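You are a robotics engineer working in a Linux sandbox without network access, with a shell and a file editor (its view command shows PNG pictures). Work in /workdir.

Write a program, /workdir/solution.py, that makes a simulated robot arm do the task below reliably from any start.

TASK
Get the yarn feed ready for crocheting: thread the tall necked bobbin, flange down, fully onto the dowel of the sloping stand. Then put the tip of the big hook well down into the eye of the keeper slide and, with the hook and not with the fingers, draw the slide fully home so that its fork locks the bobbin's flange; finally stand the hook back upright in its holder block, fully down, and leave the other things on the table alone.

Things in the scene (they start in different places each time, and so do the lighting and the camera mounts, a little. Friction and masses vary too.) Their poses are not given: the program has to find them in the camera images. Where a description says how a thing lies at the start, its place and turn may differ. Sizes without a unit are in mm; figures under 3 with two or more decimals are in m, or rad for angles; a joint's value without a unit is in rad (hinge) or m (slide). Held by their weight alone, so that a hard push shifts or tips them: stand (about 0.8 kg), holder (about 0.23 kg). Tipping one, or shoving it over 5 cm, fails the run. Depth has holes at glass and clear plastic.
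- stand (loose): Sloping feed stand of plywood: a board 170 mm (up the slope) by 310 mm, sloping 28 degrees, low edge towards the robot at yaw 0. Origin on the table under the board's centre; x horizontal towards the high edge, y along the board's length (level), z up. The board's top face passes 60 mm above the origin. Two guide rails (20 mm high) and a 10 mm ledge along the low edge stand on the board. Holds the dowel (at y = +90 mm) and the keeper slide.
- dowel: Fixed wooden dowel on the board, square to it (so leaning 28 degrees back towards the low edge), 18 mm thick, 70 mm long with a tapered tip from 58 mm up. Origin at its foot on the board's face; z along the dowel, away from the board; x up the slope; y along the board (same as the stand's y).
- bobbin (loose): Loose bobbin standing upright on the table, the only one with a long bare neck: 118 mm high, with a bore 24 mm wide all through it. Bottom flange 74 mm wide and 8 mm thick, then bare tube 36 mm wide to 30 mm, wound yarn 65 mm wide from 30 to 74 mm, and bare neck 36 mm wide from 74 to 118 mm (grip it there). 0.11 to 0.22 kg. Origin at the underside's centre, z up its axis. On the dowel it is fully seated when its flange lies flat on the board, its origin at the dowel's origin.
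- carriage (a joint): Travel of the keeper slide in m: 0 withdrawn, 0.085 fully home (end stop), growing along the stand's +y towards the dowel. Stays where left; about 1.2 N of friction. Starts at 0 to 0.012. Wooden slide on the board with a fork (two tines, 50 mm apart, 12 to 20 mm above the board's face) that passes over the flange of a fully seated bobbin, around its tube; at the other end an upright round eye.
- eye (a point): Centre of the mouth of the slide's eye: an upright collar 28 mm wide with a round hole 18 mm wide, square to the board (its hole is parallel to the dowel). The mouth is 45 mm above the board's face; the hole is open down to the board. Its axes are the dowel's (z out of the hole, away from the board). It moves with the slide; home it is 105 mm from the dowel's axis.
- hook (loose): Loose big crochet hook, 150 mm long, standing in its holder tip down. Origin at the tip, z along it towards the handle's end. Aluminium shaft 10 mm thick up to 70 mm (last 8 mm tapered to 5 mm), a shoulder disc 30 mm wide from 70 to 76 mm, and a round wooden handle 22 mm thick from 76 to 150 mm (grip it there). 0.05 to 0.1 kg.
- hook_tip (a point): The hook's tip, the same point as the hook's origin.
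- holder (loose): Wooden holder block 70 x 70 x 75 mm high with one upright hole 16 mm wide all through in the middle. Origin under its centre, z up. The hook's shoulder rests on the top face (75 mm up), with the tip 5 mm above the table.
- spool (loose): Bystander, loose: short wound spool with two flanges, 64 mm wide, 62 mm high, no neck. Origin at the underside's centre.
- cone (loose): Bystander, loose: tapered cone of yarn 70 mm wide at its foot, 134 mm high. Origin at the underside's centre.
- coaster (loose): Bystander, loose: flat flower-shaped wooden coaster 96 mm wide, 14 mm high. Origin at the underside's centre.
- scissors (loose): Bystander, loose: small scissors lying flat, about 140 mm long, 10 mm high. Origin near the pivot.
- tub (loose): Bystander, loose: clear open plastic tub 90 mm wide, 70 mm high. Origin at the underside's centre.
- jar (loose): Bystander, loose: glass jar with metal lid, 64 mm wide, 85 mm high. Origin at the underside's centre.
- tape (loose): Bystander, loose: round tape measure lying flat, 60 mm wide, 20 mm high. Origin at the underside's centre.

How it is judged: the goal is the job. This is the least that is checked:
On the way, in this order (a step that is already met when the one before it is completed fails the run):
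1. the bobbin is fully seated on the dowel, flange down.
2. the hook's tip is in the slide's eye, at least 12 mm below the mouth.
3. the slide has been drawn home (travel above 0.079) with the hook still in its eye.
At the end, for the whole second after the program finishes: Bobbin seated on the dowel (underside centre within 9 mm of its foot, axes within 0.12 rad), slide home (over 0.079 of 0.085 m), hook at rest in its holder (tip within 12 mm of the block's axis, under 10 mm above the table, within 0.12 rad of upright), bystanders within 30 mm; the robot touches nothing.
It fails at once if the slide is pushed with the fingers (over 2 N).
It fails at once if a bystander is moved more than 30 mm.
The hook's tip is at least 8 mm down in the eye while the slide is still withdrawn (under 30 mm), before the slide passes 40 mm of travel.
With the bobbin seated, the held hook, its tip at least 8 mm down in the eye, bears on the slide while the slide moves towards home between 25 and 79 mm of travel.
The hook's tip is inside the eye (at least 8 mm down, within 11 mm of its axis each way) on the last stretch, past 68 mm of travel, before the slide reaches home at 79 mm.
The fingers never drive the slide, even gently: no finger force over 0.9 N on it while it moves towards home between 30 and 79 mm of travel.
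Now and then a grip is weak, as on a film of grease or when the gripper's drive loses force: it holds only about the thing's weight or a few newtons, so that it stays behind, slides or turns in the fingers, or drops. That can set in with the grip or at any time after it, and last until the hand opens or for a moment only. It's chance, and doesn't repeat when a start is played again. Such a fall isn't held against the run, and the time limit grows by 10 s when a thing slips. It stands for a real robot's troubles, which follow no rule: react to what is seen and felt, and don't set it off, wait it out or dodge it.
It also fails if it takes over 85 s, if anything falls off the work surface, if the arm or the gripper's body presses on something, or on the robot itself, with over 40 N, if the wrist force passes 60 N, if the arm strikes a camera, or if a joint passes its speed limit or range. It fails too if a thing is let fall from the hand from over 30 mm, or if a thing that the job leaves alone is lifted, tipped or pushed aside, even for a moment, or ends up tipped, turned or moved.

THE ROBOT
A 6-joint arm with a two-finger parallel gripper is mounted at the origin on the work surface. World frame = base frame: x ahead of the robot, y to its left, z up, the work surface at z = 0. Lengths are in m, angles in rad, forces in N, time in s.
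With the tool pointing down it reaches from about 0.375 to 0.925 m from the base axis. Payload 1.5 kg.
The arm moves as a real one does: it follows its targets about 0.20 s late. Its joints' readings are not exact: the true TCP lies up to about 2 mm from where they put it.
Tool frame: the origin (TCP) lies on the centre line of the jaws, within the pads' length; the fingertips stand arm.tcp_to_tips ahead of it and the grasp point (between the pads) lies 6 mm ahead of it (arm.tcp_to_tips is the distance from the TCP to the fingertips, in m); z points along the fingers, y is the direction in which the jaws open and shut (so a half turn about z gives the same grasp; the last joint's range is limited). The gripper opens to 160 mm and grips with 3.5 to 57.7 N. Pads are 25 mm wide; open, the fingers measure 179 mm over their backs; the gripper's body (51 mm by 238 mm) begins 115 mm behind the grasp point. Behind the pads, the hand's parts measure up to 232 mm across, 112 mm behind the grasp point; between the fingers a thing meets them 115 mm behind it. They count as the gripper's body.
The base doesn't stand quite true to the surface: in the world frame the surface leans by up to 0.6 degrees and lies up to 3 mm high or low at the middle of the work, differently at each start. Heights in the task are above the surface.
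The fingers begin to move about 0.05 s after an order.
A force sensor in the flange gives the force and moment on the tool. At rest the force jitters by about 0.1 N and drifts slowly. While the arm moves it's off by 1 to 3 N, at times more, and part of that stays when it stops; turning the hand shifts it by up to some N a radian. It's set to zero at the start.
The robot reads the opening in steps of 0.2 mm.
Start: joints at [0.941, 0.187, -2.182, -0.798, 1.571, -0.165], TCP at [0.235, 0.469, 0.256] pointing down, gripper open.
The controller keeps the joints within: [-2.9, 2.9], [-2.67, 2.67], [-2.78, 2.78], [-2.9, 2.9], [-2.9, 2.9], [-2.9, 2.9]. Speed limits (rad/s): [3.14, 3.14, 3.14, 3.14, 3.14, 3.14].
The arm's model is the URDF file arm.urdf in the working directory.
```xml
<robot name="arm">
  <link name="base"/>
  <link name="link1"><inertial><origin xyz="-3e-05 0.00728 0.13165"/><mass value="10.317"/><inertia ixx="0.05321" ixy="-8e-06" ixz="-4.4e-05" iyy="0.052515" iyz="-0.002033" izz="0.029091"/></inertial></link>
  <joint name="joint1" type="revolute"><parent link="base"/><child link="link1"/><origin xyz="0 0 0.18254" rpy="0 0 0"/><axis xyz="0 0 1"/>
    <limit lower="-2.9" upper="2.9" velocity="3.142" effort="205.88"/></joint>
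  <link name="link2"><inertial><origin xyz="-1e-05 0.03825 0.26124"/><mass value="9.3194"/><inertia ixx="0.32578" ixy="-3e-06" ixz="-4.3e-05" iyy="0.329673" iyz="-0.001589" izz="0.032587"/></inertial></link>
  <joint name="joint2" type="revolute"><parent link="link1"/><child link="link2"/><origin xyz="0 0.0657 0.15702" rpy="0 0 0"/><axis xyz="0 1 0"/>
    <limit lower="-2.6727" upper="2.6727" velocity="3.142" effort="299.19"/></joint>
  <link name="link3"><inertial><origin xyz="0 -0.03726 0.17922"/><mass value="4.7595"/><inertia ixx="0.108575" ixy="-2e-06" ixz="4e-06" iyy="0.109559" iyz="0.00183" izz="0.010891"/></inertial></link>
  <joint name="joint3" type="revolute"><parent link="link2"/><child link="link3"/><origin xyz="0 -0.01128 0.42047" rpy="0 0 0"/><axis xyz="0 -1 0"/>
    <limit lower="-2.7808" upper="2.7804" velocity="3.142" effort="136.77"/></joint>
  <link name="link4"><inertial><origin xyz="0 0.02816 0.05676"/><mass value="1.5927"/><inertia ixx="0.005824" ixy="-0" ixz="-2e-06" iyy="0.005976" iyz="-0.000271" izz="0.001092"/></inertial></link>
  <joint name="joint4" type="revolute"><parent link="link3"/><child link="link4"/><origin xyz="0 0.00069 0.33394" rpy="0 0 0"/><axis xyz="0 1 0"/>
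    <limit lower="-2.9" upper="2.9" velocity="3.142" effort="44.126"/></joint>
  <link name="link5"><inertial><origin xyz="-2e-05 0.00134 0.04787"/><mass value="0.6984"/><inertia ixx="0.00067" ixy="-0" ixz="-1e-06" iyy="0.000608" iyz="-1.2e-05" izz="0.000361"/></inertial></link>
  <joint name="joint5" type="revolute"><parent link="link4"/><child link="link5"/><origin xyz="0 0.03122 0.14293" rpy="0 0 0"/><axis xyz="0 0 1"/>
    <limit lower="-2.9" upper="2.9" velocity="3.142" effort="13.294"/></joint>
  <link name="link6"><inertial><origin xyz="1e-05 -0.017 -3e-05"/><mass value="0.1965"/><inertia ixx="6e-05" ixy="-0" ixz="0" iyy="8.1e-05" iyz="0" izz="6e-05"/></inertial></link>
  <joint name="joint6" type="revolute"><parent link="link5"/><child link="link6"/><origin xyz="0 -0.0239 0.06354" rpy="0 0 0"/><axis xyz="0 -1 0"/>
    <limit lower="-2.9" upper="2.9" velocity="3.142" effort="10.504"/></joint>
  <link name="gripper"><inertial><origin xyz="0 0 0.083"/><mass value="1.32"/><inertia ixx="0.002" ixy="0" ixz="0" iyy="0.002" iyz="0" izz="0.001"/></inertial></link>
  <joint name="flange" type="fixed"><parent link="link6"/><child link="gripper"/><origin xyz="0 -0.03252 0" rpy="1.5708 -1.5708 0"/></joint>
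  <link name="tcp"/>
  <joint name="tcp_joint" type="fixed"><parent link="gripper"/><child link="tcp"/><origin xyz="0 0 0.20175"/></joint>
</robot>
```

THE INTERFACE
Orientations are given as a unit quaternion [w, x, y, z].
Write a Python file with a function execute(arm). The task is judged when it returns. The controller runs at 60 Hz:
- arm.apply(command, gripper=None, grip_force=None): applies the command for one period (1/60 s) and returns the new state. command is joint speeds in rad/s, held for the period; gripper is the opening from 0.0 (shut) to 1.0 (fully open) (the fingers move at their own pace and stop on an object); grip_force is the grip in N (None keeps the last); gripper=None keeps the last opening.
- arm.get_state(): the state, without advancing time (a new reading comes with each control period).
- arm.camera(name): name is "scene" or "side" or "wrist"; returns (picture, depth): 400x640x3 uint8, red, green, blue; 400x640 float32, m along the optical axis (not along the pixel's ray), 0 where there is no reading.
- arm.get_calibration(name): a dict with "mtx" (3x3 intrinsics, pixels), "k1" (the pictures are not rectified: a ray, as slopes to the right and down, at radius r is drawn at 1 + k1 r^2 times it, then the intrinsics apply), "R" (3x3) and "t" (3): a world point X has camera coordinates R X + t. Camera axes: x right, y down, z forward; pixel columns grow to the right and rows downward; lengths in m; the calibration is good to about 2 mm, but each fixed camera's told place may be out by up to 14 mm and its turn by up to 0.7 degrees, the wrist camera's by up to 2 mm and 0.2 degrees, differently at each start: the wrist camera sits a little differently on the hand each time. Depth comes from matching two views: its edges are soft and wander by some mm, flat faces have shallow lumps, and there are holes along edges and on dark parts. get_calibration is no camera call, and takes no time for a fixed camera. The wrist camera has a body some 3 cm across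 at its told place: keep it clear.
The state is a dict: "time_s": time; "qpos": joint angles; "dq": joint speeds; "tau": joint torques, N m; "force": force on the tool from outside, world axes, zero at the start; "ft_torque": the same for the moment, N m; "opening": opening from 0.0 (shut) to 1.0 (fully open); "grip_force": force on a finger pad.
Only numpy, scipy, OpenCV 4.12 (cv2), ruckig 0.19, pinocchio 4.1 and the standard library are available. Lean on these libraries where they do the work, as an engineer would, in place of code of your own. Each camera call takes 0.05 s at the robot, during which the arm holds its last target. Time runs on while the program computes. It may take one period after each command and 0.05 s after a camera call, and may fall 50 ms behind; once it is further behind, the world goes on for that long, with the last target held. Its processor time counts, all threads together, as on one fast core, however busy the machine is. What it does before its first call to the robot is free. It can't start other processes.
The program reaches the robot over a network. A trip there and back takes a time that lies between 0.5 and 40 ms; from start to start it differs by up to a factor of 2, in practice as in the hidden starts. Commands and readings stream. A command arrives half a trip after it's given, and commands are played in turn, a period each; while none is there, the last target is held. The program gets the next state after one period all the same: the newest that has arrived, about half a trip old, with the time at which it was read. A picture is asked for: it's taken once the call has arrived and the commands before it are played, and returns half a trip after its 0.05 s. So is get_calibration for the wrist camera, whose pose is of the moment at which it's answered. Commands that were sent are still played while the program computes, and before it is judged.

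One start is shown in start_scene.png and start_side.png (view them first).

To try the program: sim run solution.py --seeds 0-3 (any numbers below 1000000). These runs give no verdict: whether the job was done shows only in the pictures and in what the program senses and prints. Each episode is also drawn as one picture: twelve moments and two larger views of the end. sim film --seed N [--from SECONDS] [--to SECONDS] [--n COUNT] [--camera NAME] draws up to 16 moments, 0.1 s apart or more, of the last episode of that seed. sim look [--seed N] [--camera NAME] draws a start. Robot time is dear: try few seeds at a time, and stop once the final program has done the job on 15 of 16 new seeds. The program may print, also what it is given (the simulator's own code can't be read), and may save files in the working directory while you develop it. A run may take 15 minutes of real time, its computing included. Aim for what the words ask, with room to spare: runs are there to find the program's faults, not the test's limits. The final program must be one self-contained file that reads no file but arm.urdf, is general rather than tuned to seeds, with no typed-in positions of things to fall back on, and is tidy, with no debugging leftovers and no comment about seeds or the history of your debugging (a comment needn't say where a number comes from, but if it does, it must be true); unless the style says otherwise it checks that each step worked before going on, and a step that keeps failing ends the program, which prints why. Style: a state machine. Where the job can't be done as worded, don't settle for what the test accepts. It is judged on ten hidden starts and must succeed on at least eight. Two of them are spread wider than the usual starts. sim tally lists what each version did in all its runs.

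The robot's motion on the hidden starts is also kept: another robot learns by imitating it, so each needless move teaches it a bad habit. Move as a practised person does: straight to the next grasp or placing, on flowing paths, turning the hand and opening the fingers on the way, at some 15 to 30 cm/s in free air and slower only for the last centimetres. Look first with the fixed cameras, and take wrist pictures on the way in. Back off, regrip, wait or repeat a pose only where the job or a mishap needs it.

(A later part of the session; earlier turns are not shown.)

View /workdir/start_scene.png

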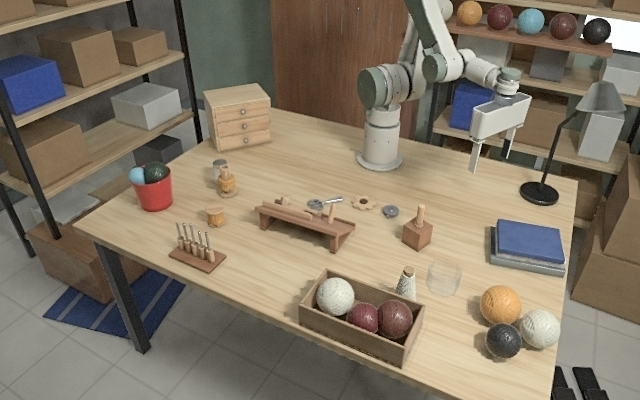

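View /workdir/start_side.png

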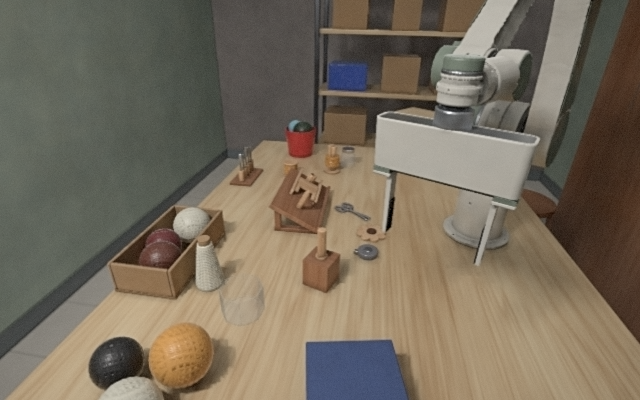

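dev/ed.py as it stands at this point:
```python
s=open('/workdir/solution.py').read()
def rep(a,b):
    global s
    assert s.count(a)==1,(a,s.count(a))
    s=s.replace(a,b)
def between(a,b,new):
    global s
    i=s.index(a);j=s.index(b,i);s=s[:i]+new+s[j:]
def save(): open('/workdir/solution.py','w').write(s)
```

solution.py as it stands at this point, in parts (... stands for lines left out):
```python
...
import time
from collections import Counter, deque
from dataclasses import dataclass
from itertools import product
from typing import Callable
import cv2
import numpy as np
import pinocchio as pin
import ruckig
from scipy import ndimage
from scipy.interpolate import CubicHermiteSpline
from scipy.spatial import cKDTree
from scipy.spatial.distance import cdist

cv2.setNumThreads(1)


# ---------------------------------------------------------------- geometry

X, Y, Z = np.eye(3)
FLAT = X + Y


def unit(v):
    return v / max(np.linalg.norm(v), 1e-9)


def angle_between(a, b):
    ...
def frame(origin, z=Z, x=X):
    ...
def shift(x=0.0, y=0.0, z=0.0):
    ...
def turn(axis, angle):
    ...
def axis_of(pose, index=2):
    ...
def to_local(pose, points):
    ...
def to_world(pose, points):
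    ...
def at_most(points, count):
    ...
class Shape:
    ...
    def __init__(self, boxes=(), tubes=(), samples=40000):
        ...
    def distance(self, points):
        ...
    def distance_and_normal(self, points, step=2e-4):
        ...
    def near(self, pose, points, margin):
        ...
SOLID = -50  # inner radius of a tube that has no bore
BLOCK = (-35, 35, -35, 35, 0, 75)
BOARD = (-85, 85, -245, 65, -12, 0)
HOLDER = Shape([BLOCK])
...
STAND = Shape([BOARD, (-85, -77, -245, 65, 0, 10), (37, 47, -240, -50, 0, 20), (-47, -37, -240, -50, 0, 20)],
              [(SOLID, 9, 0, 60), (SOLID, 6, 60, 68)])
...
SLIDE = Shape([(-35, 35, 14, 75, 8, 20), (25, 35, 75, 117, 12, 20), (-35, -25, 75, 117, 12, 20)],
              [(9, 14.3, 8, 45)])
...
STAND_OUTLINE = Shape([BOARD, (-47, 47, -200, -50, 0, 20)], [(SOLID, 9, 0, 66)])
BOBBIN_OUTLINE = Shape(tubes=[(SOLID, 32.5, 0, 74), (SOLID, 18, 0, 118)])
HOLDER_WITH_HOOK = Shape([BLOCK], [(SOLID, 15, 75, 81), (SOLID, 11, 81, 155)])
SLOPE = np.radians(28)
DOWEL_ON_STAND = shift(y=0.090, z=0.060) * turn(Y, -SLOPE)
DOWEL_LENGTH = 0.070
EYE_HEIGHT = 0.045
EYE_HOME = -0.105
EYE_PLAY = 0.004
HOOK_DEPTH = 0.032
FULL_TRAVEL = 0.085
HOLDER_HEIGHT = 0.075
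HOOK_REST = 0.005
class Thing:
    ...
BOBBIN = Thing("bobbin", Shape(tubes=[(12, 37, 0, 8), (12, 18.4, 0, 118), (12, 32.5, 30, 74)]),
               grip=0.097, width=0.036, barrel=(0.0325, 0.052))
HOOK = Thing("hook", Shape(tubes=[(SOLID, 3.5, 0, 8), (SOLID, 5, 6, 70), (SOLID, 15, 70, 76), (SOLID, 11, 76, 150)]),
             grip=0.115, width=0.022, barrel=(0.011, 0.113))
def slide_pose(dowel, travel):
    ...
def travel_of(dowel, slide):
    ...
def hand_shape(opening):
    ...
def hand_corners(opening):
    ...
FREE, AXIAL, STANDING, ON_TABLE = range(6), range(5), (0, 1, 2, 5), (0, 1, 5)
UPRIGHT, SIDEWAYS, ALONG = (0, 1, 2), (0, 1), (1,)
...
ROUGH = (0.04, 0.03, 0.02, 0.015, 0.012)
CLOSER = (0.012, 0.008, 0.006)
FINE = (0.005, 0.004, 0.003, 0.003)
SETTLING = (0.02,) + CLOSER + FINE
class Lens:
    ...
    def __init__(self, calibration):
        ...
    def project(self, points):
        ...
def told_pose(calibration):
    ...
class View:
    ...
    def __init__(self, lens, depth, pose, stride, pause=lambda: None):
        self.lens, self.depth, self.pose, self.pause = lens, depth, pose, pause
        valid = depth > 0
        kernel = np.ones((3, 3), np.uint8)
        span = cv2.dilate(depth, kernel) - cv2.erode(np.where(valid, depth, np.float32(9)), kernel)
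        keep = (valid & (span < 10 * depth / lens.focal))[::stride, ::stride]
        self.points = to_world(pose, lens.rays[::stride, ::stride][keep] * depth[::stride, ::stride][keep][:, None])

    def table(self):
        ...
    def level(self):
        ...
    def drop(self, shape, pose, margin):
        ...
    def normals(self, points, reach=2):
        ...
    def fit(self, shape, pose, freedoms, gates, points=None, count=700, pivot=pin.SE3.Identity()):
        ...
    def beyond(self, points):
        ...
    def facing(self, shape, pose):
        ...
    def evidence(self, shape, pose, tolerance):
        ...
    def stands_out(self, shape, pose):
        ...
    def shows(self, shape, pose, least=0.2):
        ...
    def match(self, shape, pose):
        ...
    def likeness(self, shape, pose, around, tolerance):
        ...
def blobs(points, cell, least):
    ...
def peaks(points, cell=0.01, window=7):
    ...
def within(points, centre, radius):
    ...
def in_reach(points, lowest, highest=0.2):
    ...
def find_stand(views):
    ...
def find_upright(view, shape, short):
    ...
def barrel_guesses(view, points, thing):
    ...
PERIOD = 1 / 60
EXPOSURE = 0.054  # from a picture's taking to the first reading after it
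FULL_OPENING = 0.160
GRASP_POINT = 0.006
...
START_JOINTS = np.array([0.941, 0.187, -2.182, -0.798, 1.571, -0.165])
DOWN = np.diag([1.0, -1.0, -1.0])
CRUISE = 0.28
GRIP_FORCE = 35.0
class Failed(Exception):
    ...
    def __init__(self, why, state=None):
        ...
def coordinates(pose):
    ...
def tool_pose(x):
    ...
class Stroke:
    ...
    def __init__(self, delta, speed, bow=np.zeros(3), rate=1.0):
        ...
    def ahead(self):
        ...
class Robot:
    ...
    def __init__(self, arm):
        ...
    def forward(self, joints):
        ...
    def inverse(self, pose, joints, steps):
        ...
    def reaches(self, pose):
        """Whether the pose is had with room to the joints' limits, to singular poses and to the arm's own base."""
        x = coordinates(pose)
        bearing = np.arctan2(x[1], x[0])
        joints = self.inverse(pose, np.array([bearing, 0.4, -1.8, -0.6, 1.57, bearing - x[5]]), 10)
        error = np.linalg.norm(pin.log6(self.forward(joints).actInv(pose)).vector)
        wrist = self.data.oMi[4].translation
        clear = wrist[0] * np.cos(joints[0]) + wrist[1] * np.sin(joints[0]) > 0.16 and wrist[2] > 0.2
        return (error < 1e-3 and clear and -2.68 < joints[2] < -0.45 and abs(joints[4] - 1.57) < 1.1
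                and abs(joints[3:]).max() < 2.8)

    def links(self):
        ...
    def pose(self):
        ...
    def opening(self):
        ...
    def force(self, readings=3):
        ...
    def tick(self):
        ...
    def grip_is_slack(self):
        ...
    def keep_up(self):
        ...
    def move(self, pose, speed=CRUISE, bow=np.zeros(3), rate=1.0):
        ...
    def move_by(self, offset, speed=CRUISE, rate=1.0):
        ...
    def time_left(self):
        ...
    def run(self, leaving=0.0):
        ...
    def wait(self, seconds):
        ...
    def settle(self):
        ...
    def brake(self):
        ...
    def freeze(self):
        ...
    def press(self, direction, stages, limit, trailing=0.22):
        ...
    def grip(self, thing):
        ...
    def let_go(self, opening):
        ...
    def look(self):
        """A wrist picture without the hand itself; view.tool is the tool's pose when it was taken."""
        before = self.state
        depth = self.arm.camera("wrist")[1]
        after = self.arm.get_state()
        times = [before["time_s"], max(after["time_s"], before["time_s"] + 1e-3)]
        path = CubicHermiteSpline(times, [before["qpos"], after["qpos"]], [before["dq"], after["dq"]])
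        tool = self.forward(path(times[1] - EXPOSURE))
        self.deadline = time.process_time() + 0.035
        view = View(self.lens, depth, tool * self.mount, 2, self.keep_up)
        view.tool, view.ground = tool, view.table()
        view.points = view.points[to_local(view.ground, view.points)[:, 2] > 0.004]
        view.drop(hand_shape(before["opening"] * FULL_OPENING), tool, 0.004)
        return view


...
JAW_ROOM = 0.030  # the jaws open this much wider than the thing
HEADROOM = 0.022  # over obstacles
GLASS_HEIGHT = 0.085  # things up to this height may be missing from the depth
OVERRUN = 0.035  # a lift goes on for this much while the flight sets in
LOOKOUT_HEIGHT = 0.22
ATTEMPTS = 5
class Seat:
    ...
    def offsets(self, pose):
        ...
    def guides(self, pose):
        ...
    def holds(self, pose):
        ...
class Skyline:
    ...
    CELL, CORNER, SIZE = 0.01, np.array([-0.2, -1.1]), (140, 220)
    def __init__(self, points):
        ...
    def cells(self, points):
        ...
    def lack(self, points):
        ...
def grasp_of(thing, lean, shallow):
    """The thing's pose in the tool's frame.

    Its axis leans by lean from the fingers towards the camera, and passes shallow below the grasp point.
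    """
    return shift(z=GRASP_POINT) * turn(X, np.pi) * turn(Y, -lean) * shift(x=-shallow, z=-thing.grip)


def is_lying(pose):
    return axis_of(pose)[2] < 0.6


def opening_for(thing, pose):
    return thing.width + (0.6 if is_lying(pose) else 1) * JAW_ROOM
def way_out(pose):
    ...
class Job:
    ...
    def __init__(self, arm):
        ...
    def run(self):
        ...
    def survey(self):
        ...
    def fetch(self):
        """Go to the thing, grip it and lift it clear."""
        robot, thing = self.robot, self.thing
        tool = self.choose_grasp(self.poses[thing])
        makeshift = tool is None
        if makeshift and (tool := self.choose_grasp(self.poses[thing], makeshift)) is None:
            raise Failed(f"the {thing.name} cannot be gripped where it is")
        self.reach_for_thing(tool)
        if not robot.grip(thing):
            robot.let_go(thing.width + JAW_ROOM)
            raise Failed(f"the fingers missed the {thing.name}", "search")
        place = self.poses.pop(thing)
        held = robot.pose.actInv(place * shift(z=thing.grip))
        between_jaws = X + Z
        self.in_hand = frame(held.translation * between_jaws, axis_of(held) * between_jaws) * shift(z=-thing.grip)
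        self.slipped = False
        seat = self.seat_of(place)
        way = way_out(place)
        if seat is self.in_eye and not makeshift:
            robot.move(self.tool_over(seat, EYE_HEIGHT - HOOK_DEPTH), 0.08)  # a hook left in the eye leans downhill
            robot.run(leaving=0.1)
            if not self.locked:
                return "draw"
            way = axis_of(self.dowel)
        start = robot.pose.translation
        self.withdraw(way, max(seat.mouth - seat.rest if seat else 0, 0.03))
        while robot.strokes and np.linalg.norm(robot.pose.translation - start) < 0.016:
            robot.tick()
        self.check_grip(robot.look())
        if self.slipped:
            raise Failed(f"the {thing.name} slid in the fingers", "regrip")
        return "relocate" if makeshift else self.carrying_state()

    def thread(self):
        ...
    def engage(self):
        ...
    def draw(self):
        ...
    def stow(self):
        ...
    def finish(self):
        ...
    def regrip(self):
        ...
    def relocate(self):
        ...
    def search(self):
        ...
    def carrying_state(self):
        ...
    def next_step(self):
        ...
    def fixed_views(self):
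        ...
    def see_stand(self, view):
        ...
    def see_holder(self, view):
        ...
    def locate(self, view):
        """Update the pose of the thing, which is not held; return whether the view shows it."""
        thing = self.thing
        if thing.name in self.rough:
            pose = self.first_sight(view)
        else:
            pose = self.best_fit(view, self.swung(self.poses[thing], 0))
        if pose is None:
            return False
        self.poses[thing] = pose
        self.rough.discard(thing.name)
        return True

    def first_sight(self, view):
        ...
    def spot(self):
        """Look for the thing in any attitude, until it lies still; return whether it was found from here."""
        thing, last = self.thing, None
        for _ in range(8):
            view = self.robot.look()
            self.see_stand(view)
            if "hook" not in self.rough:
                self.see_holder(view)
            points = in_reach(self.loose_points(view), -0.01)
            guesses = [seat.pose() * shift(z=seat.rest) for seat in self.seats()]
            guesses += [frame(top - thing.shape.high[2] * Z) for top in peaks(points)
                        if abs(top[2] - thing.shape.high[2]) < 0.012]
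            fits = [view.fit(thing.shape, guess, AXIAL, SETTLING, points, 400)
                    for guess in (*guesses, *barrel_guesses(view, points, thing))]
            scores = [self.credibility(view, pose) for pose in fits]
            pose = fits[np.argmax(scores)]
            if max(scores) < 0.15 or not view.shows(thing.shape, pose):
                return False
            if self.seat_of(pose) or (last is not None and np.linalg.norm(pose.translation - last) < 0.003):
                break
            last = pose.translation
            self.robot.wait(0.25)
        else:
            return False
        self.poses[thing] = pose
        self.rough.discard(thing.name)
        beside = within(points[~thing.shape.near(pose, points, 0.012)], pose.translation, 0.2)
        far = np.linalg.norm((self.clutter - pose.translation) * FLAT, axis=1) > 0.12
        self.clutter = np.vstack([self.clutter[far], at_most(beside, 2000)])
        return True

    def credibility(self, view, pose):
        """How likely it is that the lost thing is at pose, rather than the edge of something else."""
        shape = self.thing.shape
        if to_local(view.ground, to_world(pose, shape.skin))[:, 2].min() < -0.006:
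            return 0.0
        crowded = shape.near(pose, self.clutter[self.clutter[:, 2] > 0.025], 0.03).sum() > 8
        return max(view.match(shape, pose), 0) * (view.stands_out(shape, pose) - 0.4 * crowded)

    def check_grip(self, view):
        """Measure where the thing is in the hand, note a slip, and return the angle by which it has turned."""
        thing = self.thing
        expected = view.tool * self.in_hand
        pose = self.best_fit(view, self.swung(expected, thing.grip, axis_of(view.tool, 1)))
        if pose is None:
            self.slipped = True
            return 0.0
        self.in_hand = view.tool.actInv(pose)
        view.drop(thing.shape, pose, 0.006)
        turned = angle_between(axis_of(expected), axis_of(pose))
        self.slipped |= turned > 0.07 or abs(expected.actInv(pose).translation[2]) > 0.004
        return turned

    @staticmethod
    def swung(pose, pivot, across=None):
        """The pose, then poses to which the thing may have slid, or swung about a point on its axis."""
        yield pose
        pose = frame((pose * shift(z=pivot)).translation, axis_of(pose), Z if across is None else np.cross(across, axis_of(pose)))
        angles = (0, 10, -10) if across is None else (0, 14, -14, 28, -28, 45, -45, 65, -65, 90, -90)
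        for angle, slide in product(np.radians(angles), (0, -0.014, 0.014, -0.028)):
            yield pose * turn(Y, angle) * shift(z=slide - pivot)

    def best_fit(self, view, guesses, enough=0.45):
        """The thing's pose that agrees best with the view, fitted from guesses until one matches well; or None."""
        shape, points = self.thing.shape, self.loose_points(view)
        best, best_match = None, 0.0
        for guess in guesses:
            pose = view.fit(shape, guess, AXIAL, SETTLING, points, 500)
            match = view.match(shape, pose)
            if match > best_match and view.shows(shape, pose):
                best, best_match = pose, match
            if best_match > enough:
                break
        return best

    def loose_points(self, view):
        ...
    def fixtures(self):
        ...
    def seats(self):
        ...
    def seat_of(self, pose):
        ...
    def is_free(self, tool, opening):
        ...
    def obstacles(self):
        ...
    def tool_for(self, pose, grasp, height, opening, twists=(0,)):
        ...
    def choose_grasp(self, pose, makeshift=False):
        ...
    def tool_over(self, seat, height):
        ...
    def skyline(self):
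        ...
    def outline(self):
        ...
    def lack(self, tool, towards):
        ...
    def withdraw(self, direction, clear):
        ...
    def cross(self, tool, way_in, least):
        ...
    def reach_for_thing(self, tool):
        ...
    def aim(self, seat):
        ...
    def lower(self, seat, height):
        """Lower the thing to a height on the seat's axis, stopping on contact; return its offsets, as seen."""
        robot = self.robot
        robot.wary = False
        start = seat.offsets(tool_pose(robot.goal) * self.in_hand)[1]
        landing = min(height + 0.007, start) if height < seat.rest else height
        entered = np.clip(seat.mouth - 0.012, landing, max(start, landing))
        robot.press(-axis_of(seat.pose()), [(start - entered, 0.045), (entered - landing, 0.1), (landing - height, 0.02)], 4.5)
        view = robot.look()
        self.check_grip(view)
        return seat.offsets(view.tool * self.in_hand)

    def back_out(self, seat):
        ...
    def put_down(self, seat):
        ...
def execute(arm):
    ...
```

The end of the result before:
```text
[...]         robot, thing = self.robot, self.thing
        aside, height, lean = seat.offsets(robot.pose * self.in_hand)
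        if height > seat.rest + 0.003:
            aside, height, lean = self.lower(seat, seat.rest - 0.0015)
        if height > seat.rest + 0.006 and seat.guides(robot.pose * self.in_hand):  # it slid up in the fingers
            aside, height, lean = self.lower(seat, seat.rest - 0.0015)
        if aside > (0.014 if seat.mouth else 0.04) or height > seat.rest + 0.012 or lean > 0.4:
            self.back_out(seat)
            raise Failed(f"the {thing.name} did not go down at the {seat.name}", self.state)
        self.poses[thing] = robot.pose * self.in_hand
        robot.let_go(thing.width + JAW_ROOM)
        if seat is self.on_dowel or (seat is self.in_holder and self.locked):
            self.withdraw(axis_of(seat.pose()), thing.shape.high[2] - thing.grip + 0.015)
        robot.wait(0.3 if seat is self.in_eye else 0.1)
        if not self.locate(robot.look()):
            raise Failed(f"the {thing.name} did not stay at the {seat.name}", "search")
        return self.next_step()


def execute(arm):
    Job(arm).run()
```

```bash
cd /workdir; python3 - <<'E'
import sys;sys.path.insert(0,'dev')
from ed import *
rep('''        self.rough.discard(thing.name)
        beside''','''        beside''')
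rep("crowded = shape.near(pose, self.clutter[self.clutter[:, 2] > 0.025], 0.03).sum() > 8",
    "tall = self.clutter[self.clutter[:, 2] > 0.025]\n        crowded = self.seat_of(pose) is None and shape.near(pose, tall, 0.03).sum() > 8")
between('    def check_grip(self','    def best_fit','''    def check_grip(self, view):
        """Measure where the thing is in the hand, note a slip, and return how far it has swung between the jaws."""
        thing = self.thing
        pose = self.best_fit(view, (view.tool * guess for guess in slips(self.in_hand, thing.grip)))
        if pose is None:
            self.slipped = True
            return 0.0
        view.drop(thing.shape, pose, 0.006)
        before, self.in_hand = self.in_hand, view.tool.actInv(pose)
        swing = angle_between(unit(axis_of(before) * JAW_PLANE), unit(axis_of(self.in_hand) * JAW_PLANE))
        self.slipped |= swing > 0.07 or abs(before.actInv(self.in_hand).translation[2]) > 0.004
        return swing

''')
rep('''def is_lying(pose):''','''def slips(grasp, grip):
    """The grasp, then poses to which a thing that is gripped at this point of its axis may have slid or swung."""
    yield grasp
    pivot = frame((grasp * shift(z=grip)).translation, axis_of(grasp), np.cross(Y, axis_of(grasp)))
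    for angle, slide in product(np.radians([0, 14, -14, 28, -28, 45, -45, 65, -65]), (0, -0.014, 0.014, -0.028)):
        yield pivot * turn(Y, angle) * shift(z=slide - grip)


def is_lying(pose):''')
rep("pose = self.best_fit(view, self.swung(self.poses[thing], 0))","""last = self.poses[thing]
            uphill = frame(last.translation, axis_of(last), Z)
            pose = self.best_fit(view, [last, last * uphill.actInv(last).inverse() * turn(Y, -0.25) * uphill.actInv(last)])""")
rep('''            last = self.poses[thing]
            uphill = frame(last.translation, axis_of(last), Z)
            pose = self.best_fit(view, [last, last * uphill.actInv(last).inverse() * turn(Y, -0.25) * uphill.actInv(last)])''',
'''            last = self.poses[thing]
            pose = self.best_fit(view, [last, sagged(last)])''')
rep('''def is_lying(pose):''','''def sagged(pose):
    """The pose to which a leaning thing sinks when it is let go in a wide hole."""
    downhill = unit(np.cross(Z, axis_of(pose)))
    return pin.SE3(turn(downhill, 0.25).rotation @ pose.rotation, pose.translation)


def is_lying(pose):''')
rep("downhill = unit(np.cross(Z, axis_of(pose)))\n    return pin.SE3(turn(downhill, 0.25)","hinge = unit(np.cross(Z, axis_of(pose)))\n    return pin.SE3(turn(hinge, 0.25)")
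rep('''        between_jaws = X + Z
        self.in_hand = frame(held.translation * between_jaws, axis_of(held) * between_jaws)''','''        self.in_hand = frame(held.translation * JAW_PLANE, axis_of(held) * JAW_PLANE)''')
rep("FLAT = X + Y\n","FLAT = X + Y  # masks: a vector's horizontal part, and in the tool's frame its part parallel to the pads\nJAW_PLANE = X + Z\n")
rep("guesses += [frame(top","guesses += [sagged(guess) for guess in guesses]\n            guesses += [frame(top")
rep('''        robot.press(-axis_of(seat.pose()), [(start - entered, 0.045), (entered - landing, 0.1), (landing - height, 0.02)], 4.5)''','''        stages = [(start - entered, 0.045), (entered - landing, 0.1), (landing - height, 0.02)]
        robot.press(-axis_of(seat.pose()), stages, 4.5)''')
rep('''self.lens, self.depth, self.pose, self.pause = lens, depth, pose, pause
''','''self.lens, self.depth, self.pose, self.pause = lens, depth, pose, pause
        self.tool = self.ground = None  # of a wrist picture: the tool's pose, and a frame on the table
''')
rep('''"""A wrist picture without the hand itself; view.tool is the tool's pose when it was taken."""''','''"""A wrist picture, without the points on the table and on the hand itself."""''')
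rep("def best_fit(self, view, guesses, enough=0.45)","def best_fit(self, view, guesses)")
rep("if best_match > enough:","if best_match > 0.45:")
rep('"""Whether the pose is had with room to the joints\' limits, to singular poses and to the arm\'s own base."""','"""Whether the arm can take the pose well clear of its joint limits, singular poses and its own base."""')
save()
E
awk 'length>120{print FILENAME": "FNR}' solution.py; wc -l solution.py
cat > dev/t6.py <<'E'
exec(open('dev/t5.py').read().split('fu=S.find')[0])
j=Job(A(pickle.load(open('data/fx/001.pkl','rb'))));j.survey();j.robot.keep_up=lambda:None;j.clutter=j.clutter[j.clutter[:,2]>.19]
def lean(th):
    j.thing=th;t=j.choose_grasp(j.poses[th])
    if t is None: return 'XX'
    a=axis_of(t.actInv(j.poses[th]));return f'{np.degrees(np.arctan2(-a[0],-a[2])):2.0f}'
def st(x,y,yaw,b,h):
    j.dowel=shift(x,y)*turn(Z,yaw)*DOWEL_ON_STAND;j.bobbin_place=shift(*b);j.holder=shift(*h);j.poses={BOBBIN:j.bobbin_place,HOOK:j.holder*shift(z=.005)}
    r=lean(BOBBIN);j.poses[BOBBIN]=j.dowel;return r+'/'+lean(HOOK)
for b,h in(((.5,.35),(.5,-.35)),((.62,-.48),(.64,.48)),((.3,.24),(.3,-.26))):
  print(b,h)
  for x in(.38,.41,.44,.5,.7,.76):
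    print(x,*[st(x,y,yaw,b,h) for y in(-.17,0,.17) for yaw in(-.6,0,.6)])
for s in (34,1,20):
    lg=pickle.load(open(f'data/run/s{s}.pkl','rb'))['log'];r=[]
    for l in lg:
        q=l[0]['qpos'];j.robot.forward(q);w=j.robot.data.oMi[4].translation;r.append([w[0]*np.cos(q[0])+w[1]*np.sin(q[0]),w[2],*q])
    print(np.min(r,0),np.max(r,0))
E
python3 dev/t6.py
```

```text
solution.py: 989
1360 solution.py
(0.5, 0.35) (0.5, -0.35)
0.38 39/46 46/39 54/25 32/54 46/54 54/46 25/46 32/46 46/39
0.41 32/39 46/32 54/25 25/54 46/46 54/39 25/54 25/46 39/39
0.44 25/32 39/25 46/25 25/46 39/39 46/32 25/46 25/39 32/32
0.5 25/25 25/25 25/25 25/32 25/25 32/25 25/25 25/25 25/25
0.7 25/25 25/25 25/25 25/25 25/25 25/25 25/25 25/25 25/25
0.76 25/25 25/25 25/25 25/25 25/25 25/25 25/25 25/25 25/25
(0.62, -0.48) (0.64, 0.48)
0.38 32/46 46/32 25/18 25/46 46/46 54/25 25/25 25/46 46/39
0.41 25/39 39/25 25/18 25/46 39/46 39/25 25/25 25/46 39/32
0.44 25/32 39/25 25/18 25/46 39/39 39/18 25/25 25/39 32/25
0.5 25/25 25/18 25/18 25/25 25/25 25/18 25/18 25/25 25/18
0.7 25/18 25/18 25/18 25/18 25/18 25/18 25/18 25/18 25/18
0.76 25/18 25/18 25/18 25/18 25/18 25/18 25/18 25/18 25/18
(0.3, 0.24) (0.3, -0.26)
0.38 39/46 46/39 62/25 32/62 46/54 62/46 25/62 32/46 46/39
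0.41 32/39 46/32 54/25 25/54 46/46 54/39 25/54 25/46 39/39
0.44 25/32 39/25 46/25 25/46 39/39 46/32 25/46 25/39 32/32
0.5 25/25 25/25 25/25 25/32 25/25 32/25 25/25 25/25 25/25
0.7 25/25 25/25 25/25 25/25 25/25 25/25 25/25 25/25 25/25
0.76 25/25 25/25 25/25 25/25 25/25 25/25 25/25 25/25 25/25
[ 0.182  0.209 -0.956 -0.134 -2.537 -1.907  1.338 -0.998] [ 0.67   0.644  0.941  1.071 -0.857  0.946  1.94   0.115]
[ 0.178  0.424 -0.618 -0.228 -2.5   -1.17   1.385 -0.515] [ 0.587  0.637  0.941  0.801 -1.207  0.236  1.676  0.153]
[ 0.187  0.395 -0.813 -0.137 -2.543 -1.439  1.392 -0.408] [ 0.601  0.637  0.941  0.829 -1.148  0.26   1.651  0.257]
```

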